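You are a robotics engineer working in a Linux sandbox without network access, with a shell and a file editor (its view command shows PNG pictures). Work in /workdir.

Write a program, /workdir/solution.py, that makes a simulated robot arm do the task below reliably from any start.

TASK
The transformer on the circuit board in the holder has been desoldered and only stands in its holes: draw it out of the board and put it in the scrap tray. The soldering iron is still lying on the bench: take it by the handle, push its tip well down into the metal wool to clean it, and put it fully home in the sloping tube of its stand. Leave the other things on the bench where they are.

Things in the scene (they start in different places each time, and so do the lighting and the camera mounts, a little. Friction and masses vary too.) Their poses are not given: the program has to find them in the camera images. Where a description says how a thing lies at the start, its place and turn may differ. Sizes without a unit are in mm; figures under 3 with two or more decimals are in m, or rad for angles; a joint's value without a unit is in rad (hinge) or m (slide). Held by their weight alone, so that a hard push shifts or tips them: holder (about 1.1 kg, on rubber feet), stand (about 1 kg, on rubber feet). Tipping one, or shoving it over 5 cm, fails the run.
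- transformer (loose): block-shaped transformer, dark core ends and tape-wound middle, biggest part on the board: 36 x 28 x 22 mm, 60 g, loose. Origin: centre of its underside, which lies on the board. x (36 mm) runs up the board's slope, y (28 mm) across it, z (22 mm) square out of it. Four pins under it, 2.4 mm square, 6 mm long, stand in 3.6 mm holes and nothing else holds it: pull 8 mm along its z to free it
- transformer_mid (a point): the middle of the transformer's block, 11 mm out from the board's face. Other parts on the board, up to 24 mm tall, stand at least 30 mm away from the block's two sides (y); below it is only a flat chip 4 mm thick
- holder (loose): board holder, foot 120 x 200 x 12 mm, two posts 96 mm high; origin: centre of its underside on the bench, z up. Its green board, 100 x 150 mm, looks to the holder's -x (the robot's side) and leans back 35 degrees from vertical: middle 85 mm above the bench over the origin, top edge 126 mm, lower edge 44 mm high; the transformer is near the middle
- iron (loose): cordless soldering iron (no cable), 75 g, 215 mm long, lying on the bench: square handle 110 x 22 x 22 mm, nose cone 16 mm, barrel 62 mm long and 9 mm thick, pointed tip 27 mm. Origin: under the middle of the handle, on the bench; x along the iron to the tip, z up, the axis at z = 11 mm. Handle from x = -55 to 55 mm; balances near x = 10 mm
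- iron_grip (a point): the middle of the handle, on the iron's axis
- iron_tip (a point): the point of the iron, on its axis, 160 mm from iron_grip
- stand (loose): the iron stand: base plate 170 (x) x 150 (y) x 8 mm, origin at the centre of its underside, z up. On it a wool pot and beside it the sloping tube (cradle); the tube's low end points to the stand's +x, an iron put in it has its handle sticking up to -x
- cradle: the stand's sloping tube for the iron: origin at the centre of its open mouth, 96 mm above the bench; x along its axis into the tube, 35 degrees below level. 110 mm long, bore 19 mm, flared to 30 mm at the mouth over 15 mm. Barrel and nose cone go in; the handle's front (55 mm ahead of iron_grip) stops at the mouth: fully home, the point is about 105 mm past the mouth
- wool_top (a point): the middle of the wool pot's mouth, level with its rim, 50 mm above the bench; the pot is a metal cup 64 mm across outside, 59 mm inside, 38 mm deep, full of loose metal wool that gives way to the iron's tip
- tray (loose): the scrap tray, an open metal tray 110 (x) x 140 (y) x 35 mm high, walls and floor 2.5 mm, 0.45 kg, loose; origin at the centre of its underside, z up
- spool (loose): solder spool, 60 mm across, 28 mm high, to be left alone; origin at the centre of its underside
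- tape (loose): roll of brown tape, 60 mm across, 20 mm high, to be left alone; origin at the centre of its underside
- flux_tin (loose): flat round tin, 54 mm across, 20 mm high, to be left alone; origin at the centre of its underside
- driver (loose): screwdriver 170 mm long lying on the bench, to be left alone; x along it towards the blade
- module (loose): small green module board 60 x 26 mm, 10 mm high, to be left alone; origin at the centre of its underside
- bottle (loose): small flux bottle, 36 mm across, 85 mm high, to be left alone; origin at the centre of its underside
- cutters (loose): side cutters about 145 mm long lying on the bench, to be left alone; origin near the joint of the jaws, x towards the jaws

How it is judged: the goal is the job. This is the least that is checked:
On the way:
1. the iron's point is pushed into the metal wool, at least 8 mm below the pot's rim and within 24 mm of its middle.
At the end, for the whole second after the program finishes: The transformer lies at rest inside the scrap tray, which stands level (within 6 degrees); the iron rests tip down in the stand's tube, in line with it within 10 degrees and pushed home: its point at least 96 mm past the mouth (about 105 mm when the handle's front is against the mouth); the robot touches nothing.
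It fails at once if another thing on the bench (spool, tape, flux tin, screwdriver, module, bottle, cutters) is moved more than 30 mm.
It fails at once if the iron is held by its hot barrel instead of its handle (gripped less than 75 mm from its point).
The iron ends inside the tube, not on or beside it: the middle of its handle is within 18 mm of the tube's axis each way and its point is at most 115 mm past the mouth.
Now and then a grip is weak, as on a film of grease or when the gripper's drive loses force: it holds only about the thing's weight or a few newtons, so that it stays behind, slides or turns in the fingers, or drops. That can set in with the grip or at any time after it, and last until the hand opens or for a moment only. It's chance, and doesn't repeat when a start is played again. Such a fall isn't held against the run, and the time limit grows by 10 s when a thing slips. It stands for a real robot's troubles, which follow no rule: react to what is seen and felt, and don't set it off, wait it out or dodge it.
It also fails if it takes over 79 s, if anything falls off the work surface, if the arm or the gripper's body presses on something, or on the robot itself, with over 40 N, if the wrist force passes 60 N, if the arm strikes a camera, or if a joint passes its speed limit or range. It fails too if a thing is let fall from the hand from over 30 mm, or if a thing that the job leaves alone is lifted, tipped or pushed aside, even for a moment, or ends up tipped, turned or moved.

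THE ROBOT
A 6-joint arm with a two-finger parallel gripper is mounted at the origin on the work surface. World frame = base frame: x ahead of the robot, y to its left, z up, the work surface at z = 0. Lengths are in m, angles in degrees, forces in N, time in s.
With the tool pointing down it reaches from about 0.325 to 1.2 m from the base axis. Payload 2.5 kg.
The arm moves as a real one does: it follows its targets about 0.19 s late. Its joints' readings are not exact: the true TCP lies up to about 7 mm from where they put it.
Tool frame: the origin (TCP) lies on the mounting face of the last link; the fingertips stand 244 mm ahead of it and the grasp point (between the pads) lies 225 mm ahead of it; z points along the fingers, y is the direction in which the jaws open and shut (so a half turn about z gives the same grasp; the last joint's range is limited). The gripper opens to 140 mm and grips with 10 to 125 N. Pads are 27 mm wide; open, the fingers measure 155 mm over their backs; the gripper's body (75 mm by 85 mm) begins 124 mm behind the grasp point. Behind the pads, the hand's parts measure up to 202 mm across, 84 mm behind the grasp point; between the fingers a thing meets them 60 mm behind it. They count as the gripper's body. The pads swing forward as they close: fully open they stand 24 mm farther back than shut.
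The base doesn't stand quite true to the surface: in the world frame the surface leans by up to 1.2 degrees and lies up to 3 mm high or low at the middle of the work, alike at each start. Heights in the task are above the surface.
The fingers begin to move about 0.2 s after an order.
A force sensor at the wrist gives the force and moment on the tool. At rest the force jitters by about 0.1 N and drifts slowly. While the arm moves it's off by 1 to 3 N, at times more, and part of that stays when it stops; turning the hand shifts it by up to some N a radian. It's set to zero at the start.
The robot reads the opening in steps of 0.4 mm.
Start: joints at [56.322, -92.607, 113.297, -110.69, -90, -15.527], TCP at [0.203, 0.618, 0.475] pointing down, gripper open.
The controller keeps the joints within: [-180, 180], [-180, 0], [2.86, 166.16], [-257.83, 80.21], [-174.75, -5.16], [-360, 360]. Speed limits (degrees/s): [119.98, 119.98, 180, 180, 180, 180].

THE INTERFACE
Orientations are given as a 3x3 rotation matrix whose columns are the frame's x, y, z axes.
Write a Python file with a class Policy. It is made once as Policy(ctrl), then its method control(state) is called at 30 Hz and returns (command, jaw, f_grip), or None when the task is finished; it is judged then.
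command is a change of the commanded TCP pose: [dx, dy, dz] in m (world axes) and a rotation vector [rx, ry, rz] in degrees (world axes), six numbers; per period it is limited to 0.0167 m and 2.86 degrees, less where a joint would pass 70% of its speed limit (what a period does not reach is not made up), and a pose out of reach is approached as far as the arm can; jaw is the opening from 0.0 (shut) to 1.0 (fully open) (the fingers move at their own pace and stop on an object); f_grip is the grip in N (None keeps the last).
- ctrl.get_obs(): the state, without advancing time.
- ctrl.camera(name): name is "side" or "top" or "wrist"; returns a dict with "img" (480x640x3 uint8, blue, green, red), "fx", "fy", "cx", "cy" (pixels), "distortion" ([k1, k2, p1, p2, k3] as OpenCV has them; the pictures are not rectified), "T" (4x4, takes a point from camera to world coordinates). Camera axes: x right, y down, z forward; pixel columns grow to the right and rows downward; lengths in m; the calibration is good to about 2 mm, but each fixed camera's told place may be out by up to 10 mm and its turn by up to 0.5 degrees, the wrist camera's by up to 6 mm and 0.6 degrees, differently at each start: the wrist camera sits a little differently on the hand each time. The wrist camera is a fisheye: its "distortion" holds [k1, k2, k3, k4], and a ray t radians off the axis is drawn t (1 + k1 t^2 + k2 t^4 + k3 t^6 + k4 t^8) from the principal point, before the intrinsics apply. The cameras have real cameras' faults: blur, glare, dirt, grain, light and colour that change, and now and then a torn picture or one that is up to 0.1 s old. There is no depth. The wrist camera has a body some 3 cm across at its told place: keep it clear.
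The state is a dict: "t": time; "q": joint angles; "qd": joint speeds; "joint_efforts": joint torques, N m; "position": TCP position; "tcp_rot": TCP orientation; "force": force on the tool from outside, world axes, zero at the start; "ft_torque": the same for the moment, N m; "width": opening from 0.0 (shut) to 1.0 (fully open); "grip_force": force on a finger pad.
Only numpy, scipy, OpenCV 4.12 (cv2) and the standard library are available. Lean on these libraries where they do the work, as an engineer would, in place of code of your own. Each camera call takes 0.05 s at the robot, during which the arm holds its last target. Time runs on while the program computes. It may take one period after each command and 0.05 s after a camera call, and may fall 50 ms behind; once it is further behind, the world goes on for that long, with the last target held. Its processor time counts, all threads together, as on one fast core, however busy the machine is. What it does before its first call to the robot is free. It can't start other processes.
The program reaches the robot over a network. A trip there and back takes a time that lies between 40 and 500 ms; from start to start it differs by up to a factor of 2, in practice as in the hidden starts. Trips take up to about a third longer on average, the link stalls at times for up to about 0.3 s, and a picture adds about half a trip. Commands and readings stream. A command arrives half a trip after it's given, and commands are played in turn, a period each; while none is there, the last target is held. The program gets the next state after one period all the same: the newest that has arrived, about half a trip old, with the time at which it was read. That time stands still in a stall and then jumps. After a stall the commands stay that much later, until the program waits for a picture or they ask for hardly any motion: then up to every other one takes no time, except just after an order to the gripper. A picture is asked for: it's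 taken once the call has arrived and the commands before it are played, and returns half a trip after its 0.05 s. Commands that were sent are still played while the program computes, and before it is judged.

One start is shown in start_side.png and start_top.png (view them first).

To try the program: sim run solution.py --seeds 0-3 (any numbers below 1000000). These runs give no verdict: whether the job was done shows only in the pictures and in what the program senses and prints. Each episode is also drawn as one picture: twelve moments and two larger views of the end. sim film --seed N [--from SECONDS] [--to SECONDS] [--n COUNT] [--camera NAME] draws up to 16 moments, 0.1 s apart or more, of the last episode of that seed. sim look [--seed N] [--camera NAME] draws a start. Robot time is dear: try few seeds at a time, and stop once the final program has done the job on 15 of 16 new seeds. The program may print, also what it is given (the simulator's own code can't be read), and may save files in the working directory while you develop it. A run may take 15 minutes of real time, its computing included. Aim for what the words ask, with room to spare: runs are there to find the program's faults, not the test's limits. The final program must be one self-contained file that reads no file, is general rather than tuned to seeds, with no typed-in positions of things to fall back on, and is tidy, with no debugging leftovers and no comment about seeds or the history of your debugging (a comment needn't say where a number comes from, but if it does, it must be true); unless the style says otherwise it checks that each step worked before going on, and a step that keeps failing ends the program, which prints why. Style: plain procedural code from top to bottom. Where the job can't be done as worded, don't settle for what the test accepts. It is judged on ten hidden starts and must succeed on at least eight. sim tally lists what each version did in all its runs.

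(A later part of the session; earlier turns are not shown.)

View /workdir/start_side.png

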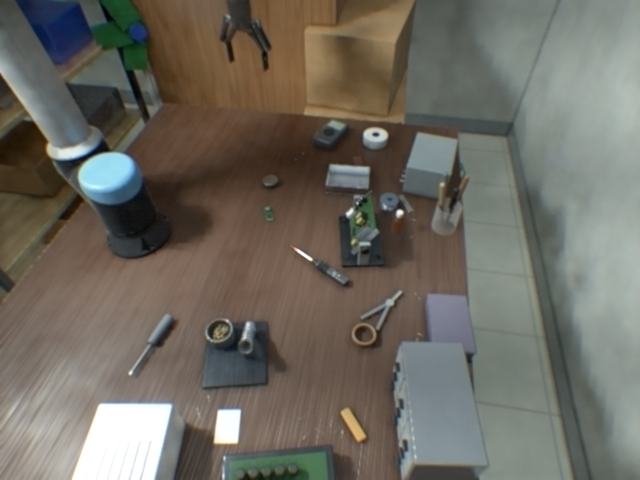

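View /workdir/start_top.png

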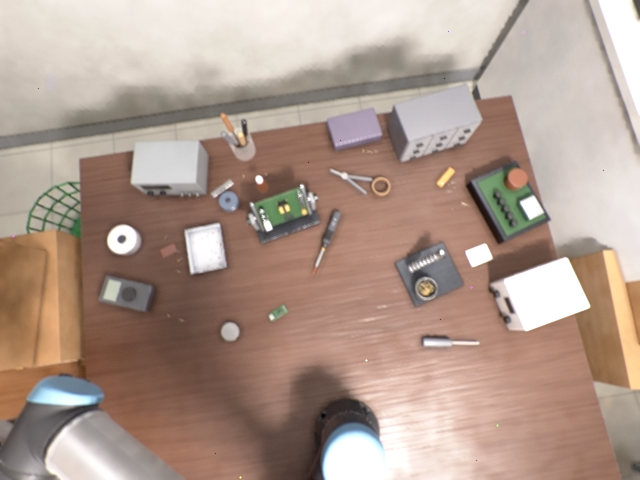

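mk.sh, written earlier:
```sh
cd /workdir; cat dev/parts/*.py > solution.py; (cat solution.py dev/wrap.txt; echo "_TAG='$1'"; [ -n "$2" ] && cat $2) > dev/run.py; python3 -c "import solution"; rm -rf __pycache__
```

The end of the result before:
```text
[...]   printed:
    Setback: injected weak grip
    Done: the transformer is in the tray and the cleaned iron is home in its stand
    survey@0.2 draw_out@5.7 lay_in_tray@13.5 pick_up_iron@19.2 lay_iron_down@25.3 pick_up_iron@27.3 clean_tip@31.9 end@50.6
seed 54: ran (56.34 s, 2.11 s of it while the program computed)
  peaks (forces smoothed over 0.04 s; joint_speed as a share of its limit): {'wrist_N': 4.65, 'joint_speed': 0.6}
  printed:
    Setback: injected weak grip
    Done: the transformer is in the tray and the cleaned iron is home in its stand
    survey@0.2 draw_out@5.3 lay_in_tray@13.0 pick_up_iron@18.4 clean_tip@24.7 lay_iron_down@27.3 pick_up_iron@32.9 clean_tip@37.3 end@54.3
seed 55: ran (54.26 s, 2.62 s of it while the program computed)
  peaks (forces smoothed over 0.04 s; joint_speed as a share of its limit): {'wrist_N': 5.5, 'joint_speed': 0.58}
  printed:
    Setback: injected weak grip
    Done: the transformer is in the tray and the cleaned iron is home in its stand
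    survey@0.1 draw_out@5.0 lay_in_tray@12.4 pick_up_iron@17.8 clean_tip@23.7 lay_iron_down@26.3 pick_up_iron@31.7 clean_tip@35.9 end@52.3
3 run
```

```bash
cd /workdir; sh dev/mk.sh z; sim run solution.py --seeds 100-103; md5sum solution.py
```

```text
seed 100: ran (41.79 s, 2.09 s of it while the program computed)
  peaks (forces smoothed over 0.04 s; joint_speed as a share of its limit): {'wrist_N': 5.47, 'joint_speed': 0.53}
  printed:
    Done: the transformer is in the tray and the cleaned iron is home in its stand
seed 101: ran (45.51 s, 2.72 s of it while the program computed)
  peaks (forces smoothed over 0.04 s; joint_speed as a share of its limit): {'wrist_N': 6.2, 'joint_speed': 0.6}
  printed:
    Done: the transformer is in the tray and the cleaned iron is home in its stand
seed 102: ran (45.75 s, 2.02 s of it while the program computed)
  peaks (forces smoothed over 0.04 s; joint_speed as a share of its limit): {'wrist_N': 5.72, 'joint_speed': 0.5}
  printed:
    Done: the transformer is in the tray and the cleaned iron is home in its stand
seed 103: ran (44.09 s, 2.66 s of it while the program computed)
  peaks (forces smoothed over 0.04 s; joint_speed as a share of its limit): {'wrist_N': 5.41, 'joint_speed': 0.57}
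  printed:
    Done: the transformer is in the tray and the cleaned iron is home in its stand
seed 100 drawn, picture: /workdir/pics/film_67_100.png
seed 101 drawn, picture: /workdir/pics/film_67_101.png
seed 102 drawn, picture: /workdir/pics/film_67_102.png
seed 103 drawn, picture: /workdir/pics/film_67_103.png
4 run
35571a56e9ae348ab6d47693aced0632  solution.py
```

```bash
cd /workdir; sim run solution.py --seeds 104-109
```

View /workdir/pics/film_67_100.png

```text
seed 104: ran (42.46 s, 1.97 s of it while the program computed)
  peaks (forces smoothed over 0.04 s; joint_speed as a share of its limit): {'wrist_N': 5.75, 'joint_speed': 0.5}
  printed:
    Done: the transformer is in the tray and the cleaned iron is home in its stand
seed 105: ran (44.27 s, 1.97 s of it while the program computed)
  peaks (forces smoothed over 0.04 s; joint_speed as a share of its limit): {'wrist_N': 5.81, 'joint_speed': 0.58}
  printed:
    Done: the transformer is in the tray and the cleaned iron is home in its stand
seed 106: ran (44.41 s, 2.02 s of it while the program computed)
  peaks (forces smoothed over 0.04 s; joint_speed as a share of its limit): {'wrist_N': 7.27, 'joint_speed': 0.53}
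  printed:
    Done: the transformer is in the tray and the cleaned iron is home in its stand
seed 107: ran (43.03 s, 2.0 s of it while the program computed)
  peaks (forces smoothed over 0.04 s; joint_speed as a share of its limit): {'wrist_N': 5.9, 'joint_speed': 0.51}
  printed:
    Done: the transformer is in the tray and the cleaned iron is home in its stand
seed 108: ran (43.91 s, 2.02 s of it while the program computed)
  peaks (forces smoothed over 0.04 s; joint_speed as a share of its limit): {'wrist_N': 5.48, 'joint_speed': 0.58}
  printed:
    Done: the transformer is in the tray and the cleaned iron is home in its stand
seed 109: ran (44.88 s, 1.97 s of it while the program computed)
  peaks (forces smoothed over 0.04 s; joint_speed as a share of its limit): {'wrist_N': 5.78, 'joint_speed': 0.6}
  printed:
    Done: the transformer is in the tray and the cleaned iron is home in its stand
seed 104 drawn, picture: /workdir/pics/film_73_104.png
seed 105 drawn, picture: /workdir/pics/film_73_105.png
seed 106 drawn, picture: /workdir/pics/film_73_106.png
seed 107 drawn, picture: /workdir/pics/film_73_107.png
seed 108 drawn, picture: /workdir/pics/film_73_108.png
seed 109 drawn, picture: /workdir/pics/film_73_109.png
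6 run
```

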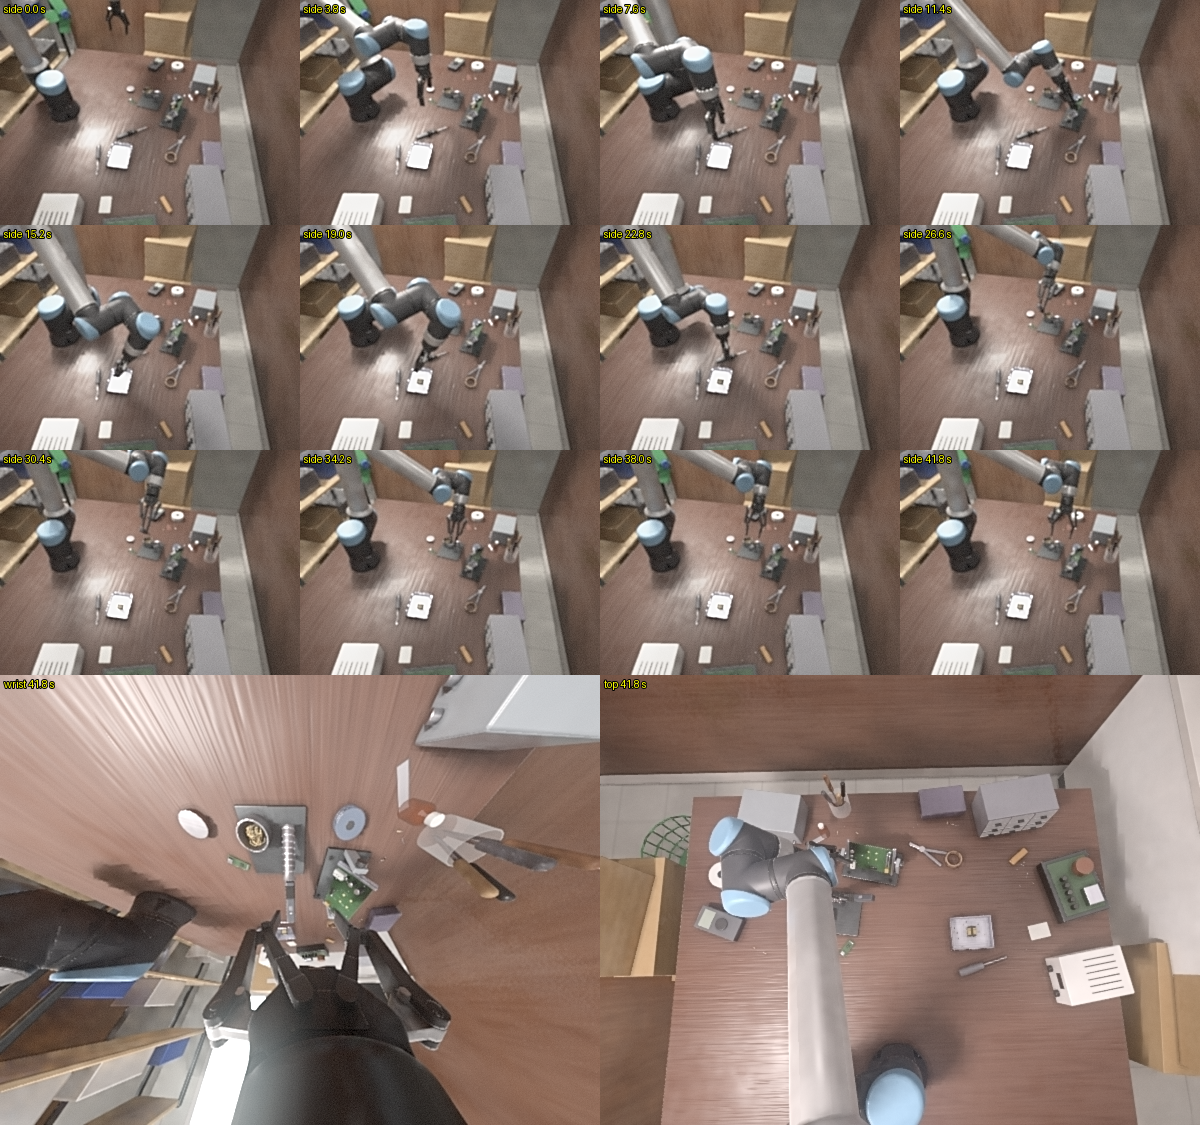

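```bash
cd /workdir; sim run solution.py --seeds 110-115 | grep -v drawn; python3 - <<'E'
import cv2,glob,numpy as np
ims=[]
for s in range(100,116):
    f=sorted(glob.glob('pics/film_*_%d.png'%s))[-1];im=cv2.imread(f)[675:]
    w=cv2.resize(im[100:290,210:370],None,fx=1.75,fy=1.75,interpolation=cv2.INTER_CUBIC)[:330];t=cv2.resize(im[130:350,690:1110],None,fx=1.5,fy=1.5,interpolation=cv2.INTER_CUBIC)
    x=(255*(np.hstack([w,t])/255)**.8).astype('u1');cv2.putText(x,str(s),(4,22),0,.8,(0,255,255),2);ims.append(x)
for k in(0,1): cv2.imwrite('pics/end%d.png'%k,np.vstack([np.hstack(ims[i:i+2]) for i in range(8*k,8*k+8,2)]))
E
sim tally | tail -4
```

View /workdir/pics/end0.png

View /workdir/pics/end1.png

```text
seed 110: ran (47.24 s, 1.91 s of it while the program computed)
  peaks (forces smoothed over 0.04 s; joint_speed as a share of its limit): {'wrist_N': 6.15, 'joint_speed': 0.59}
  printed:
    Done: the transformer is in the tray and the cleaned iron is home in its stand
seed 111: ran (43.16 s, 2.67 s of it while the program computed)
  peaks (forces smoothed over 0.04 s; joint_speed as a share of its limit): {'wrist_N': 4.67, 'joint_speed': 0.59}
  printed:
    Done: the transformer is in the tray and the cleaned iron is home in its stand
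seed 112: ran (60.93 s, 2.66 s of it while the program computed)
  peaks (forces smoothed over 0.04 s; joint_speed as a share of its limit): {'wrist_N': 5.23, 'joint_speed': 0.6}
  printed:
    Setback: the iron is not in the hand
    Done: the transformer is in the tray and the cleaned iron is home in its stand
seed 113: ran (41.88 s, 2.39 s of it while the program computed)
  peaks (forces smoothed over 0.04 s; joint_speed as a share of its limit): {'wrist_N': 4.72, 'joint_speed': 0.6}
  printed:
    Done: the transformer is in the tray and the cleaned iron is home in its stand
seed 114: ran (42.79 s, 1.93 s of it while the program computed)
  peaks (forces smoothed over 0.04 s; joint_speed as a share of its limit): {'wrist_N': 5.22, 'joint_speed': 0.56}
  printed:
    Done: the transformer is in the tray and the cleaned iron is home in its stand
seed 115: ran (41.43 s, 1.88 s of it while the program computed)
  peaks (forces smoothed over 0.04 s; joint_speed as a share of its limit): {'wrist_N': 5.13, 'joint_speed': 0.5}
  printed:
    Done: the transformer is in the tray and the cleaned iron is home in its stand
6 run
version 10, dev/run.py: 4 runs, on seeds 39-42; peak wrist force 17 N, highest fall 108 mm, largest shift of a thing to be left alone 0 mm
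version 11, dev/run.py: 3 runs, on seeds 50-52; peak wrist force 5 N, highest fall 4 mm, largest shift of a thing to be left alone 0 mm
version 12, dev/run.py: 3 runs, on seeds 53-55; peak wrist force 7 N, highest fall 4 mm, largest shift of a thing to be left alone 0 mm
version 13, solution.py as it stands: 16 runs, on seeds 100-115; peak wrist force 7 N, highest fall 3 mm, largest shift of a thing to be left alone 0 mm
```

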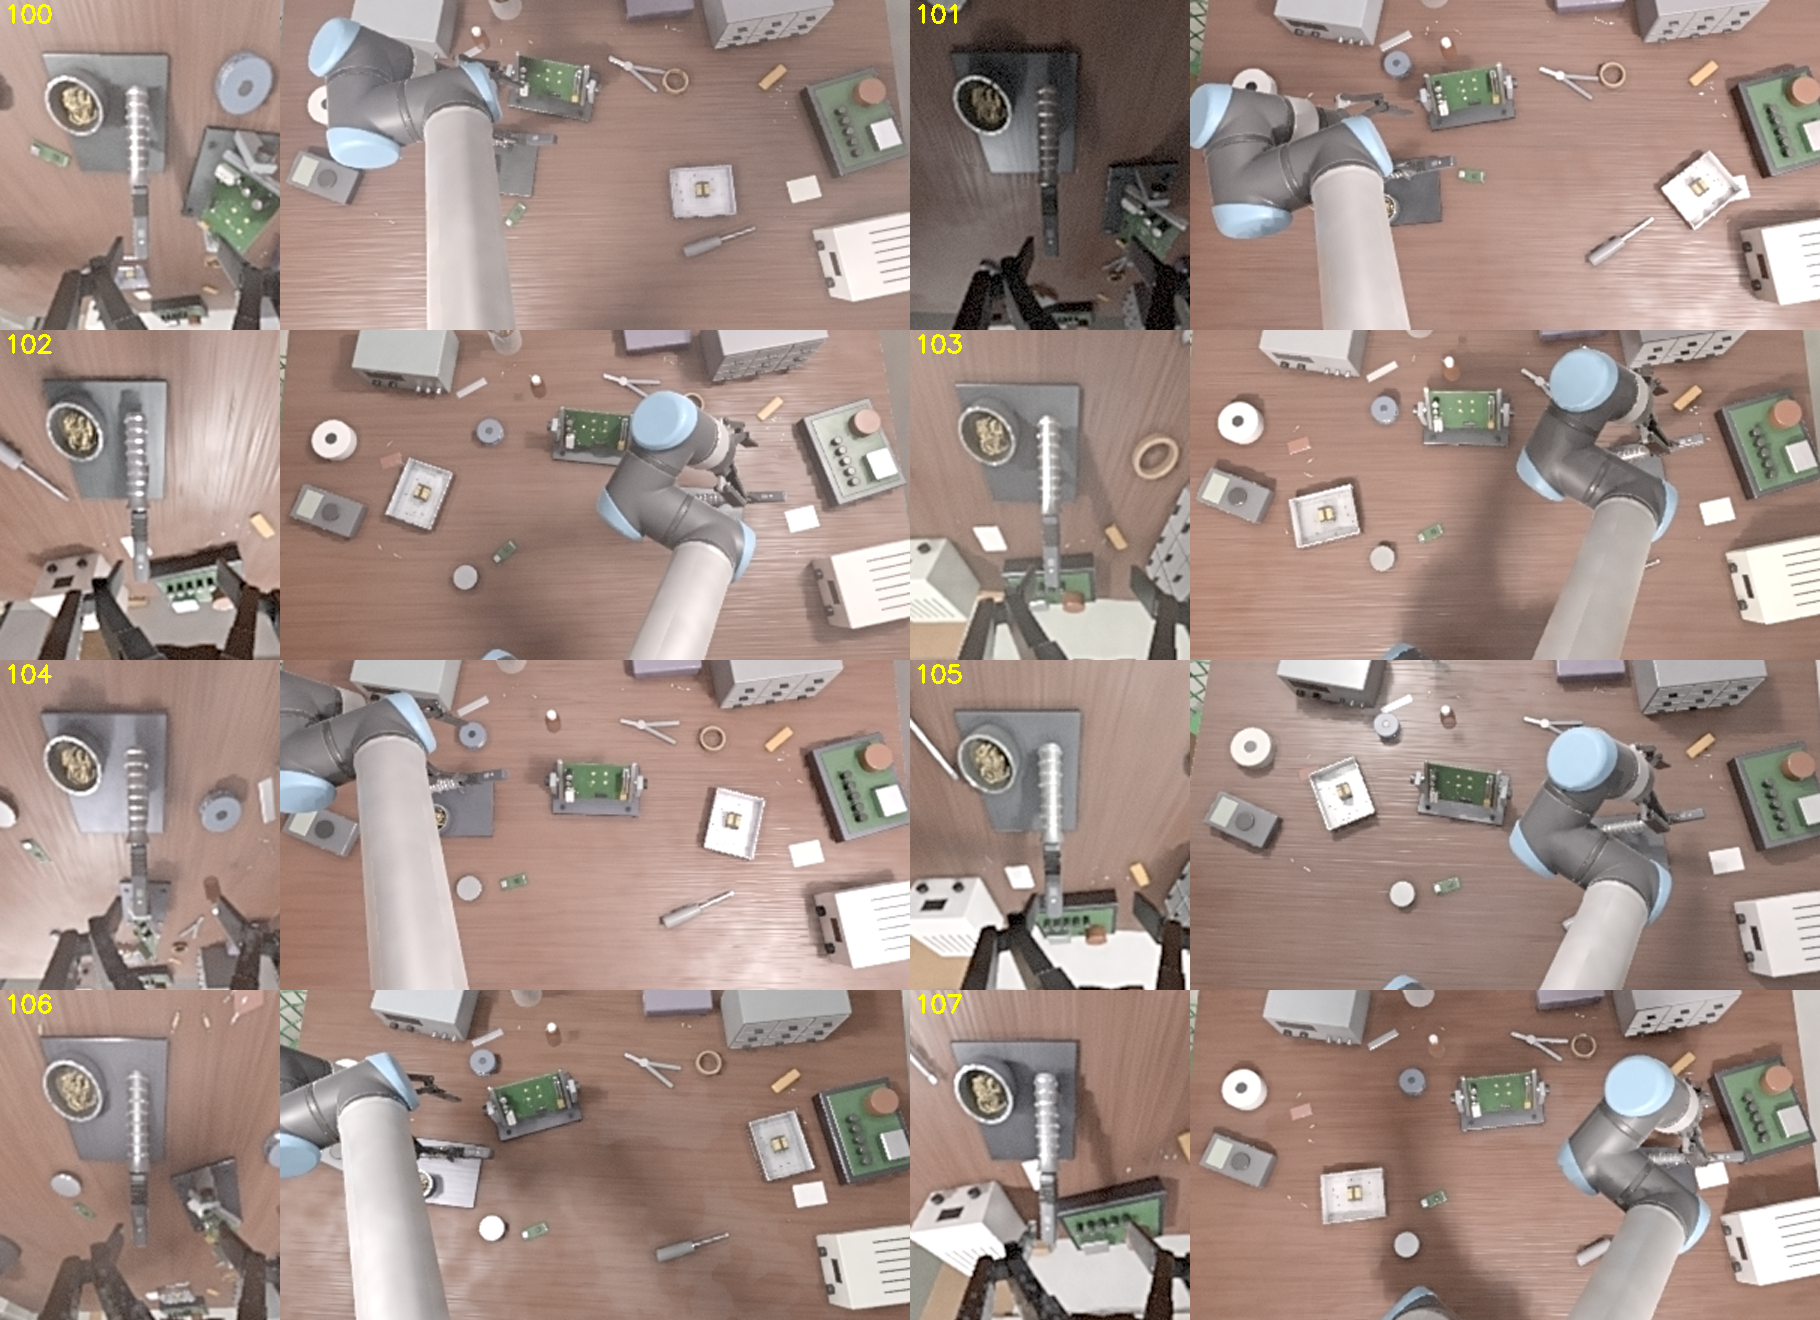

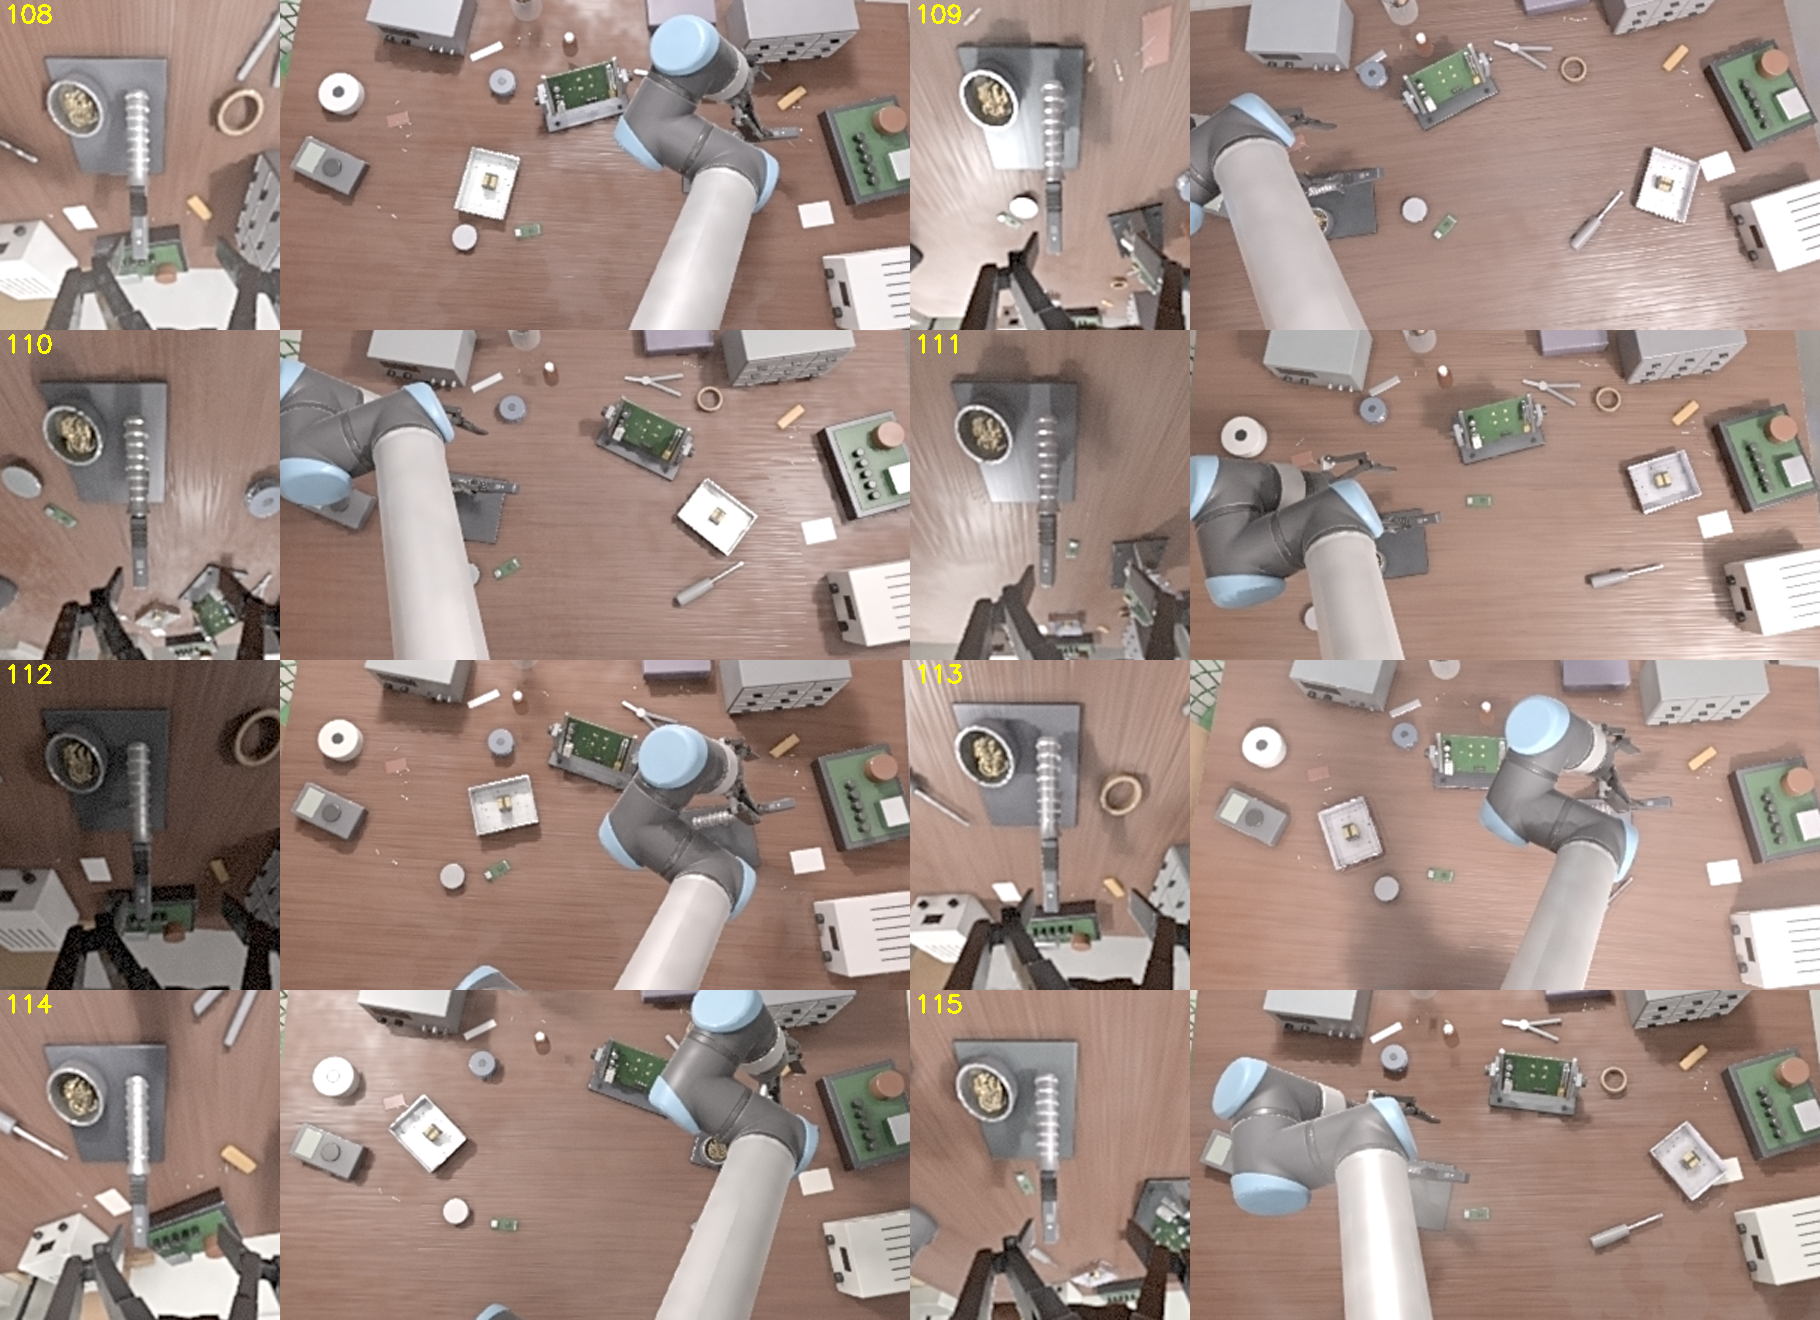

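```bash
cd /workdir; sim film --seed 112 --from 21 --to 30 --n 12 --camera wrist; md5sum solution.py; grep -nE "seed|open\(|pickle|debug|TODO" solution.py; for n in $(grep -oP '^(def |class )?\K[A-Za-z_]+(?=\(| =|:)' solution.py | sort -u); do [ $(grep -cw $n solution.py) -lt 2 ] && echo unused $n; done; wc -l solution.py
```

```text
picture: /workdir/pics/part_4_112.png
35571a56e9ae348ab6d47693aced0632  solution.py
unused Policy
1032 solution.py
```

View /workdir/pics/part_4_112.png

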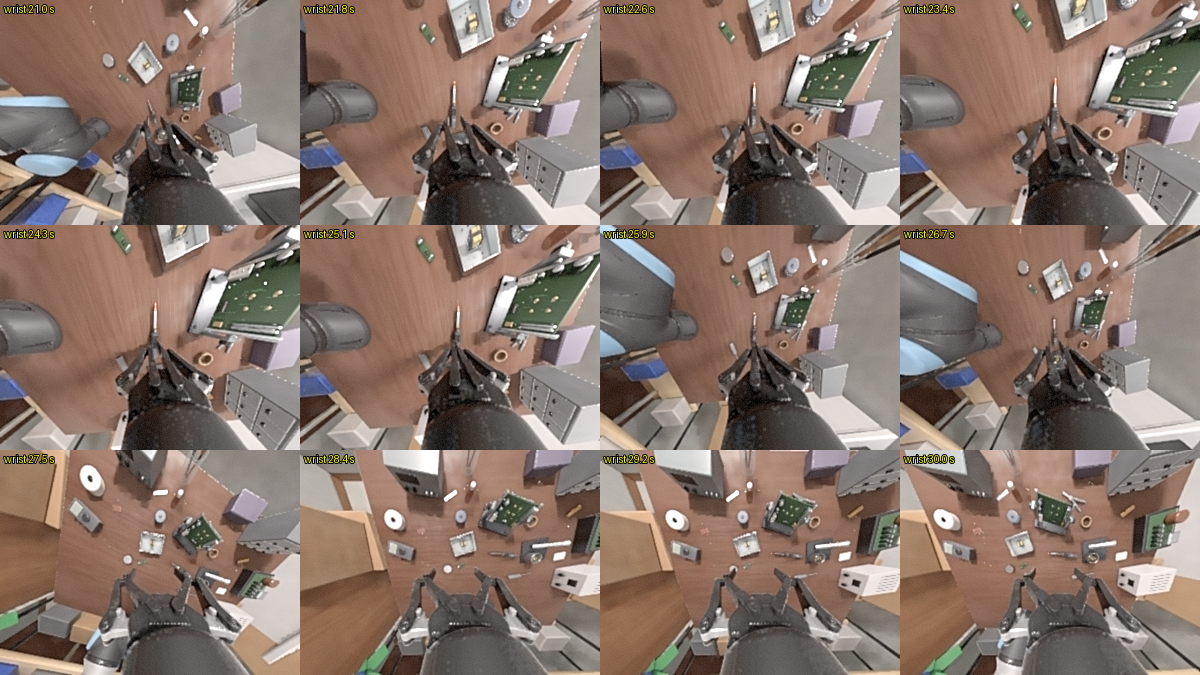

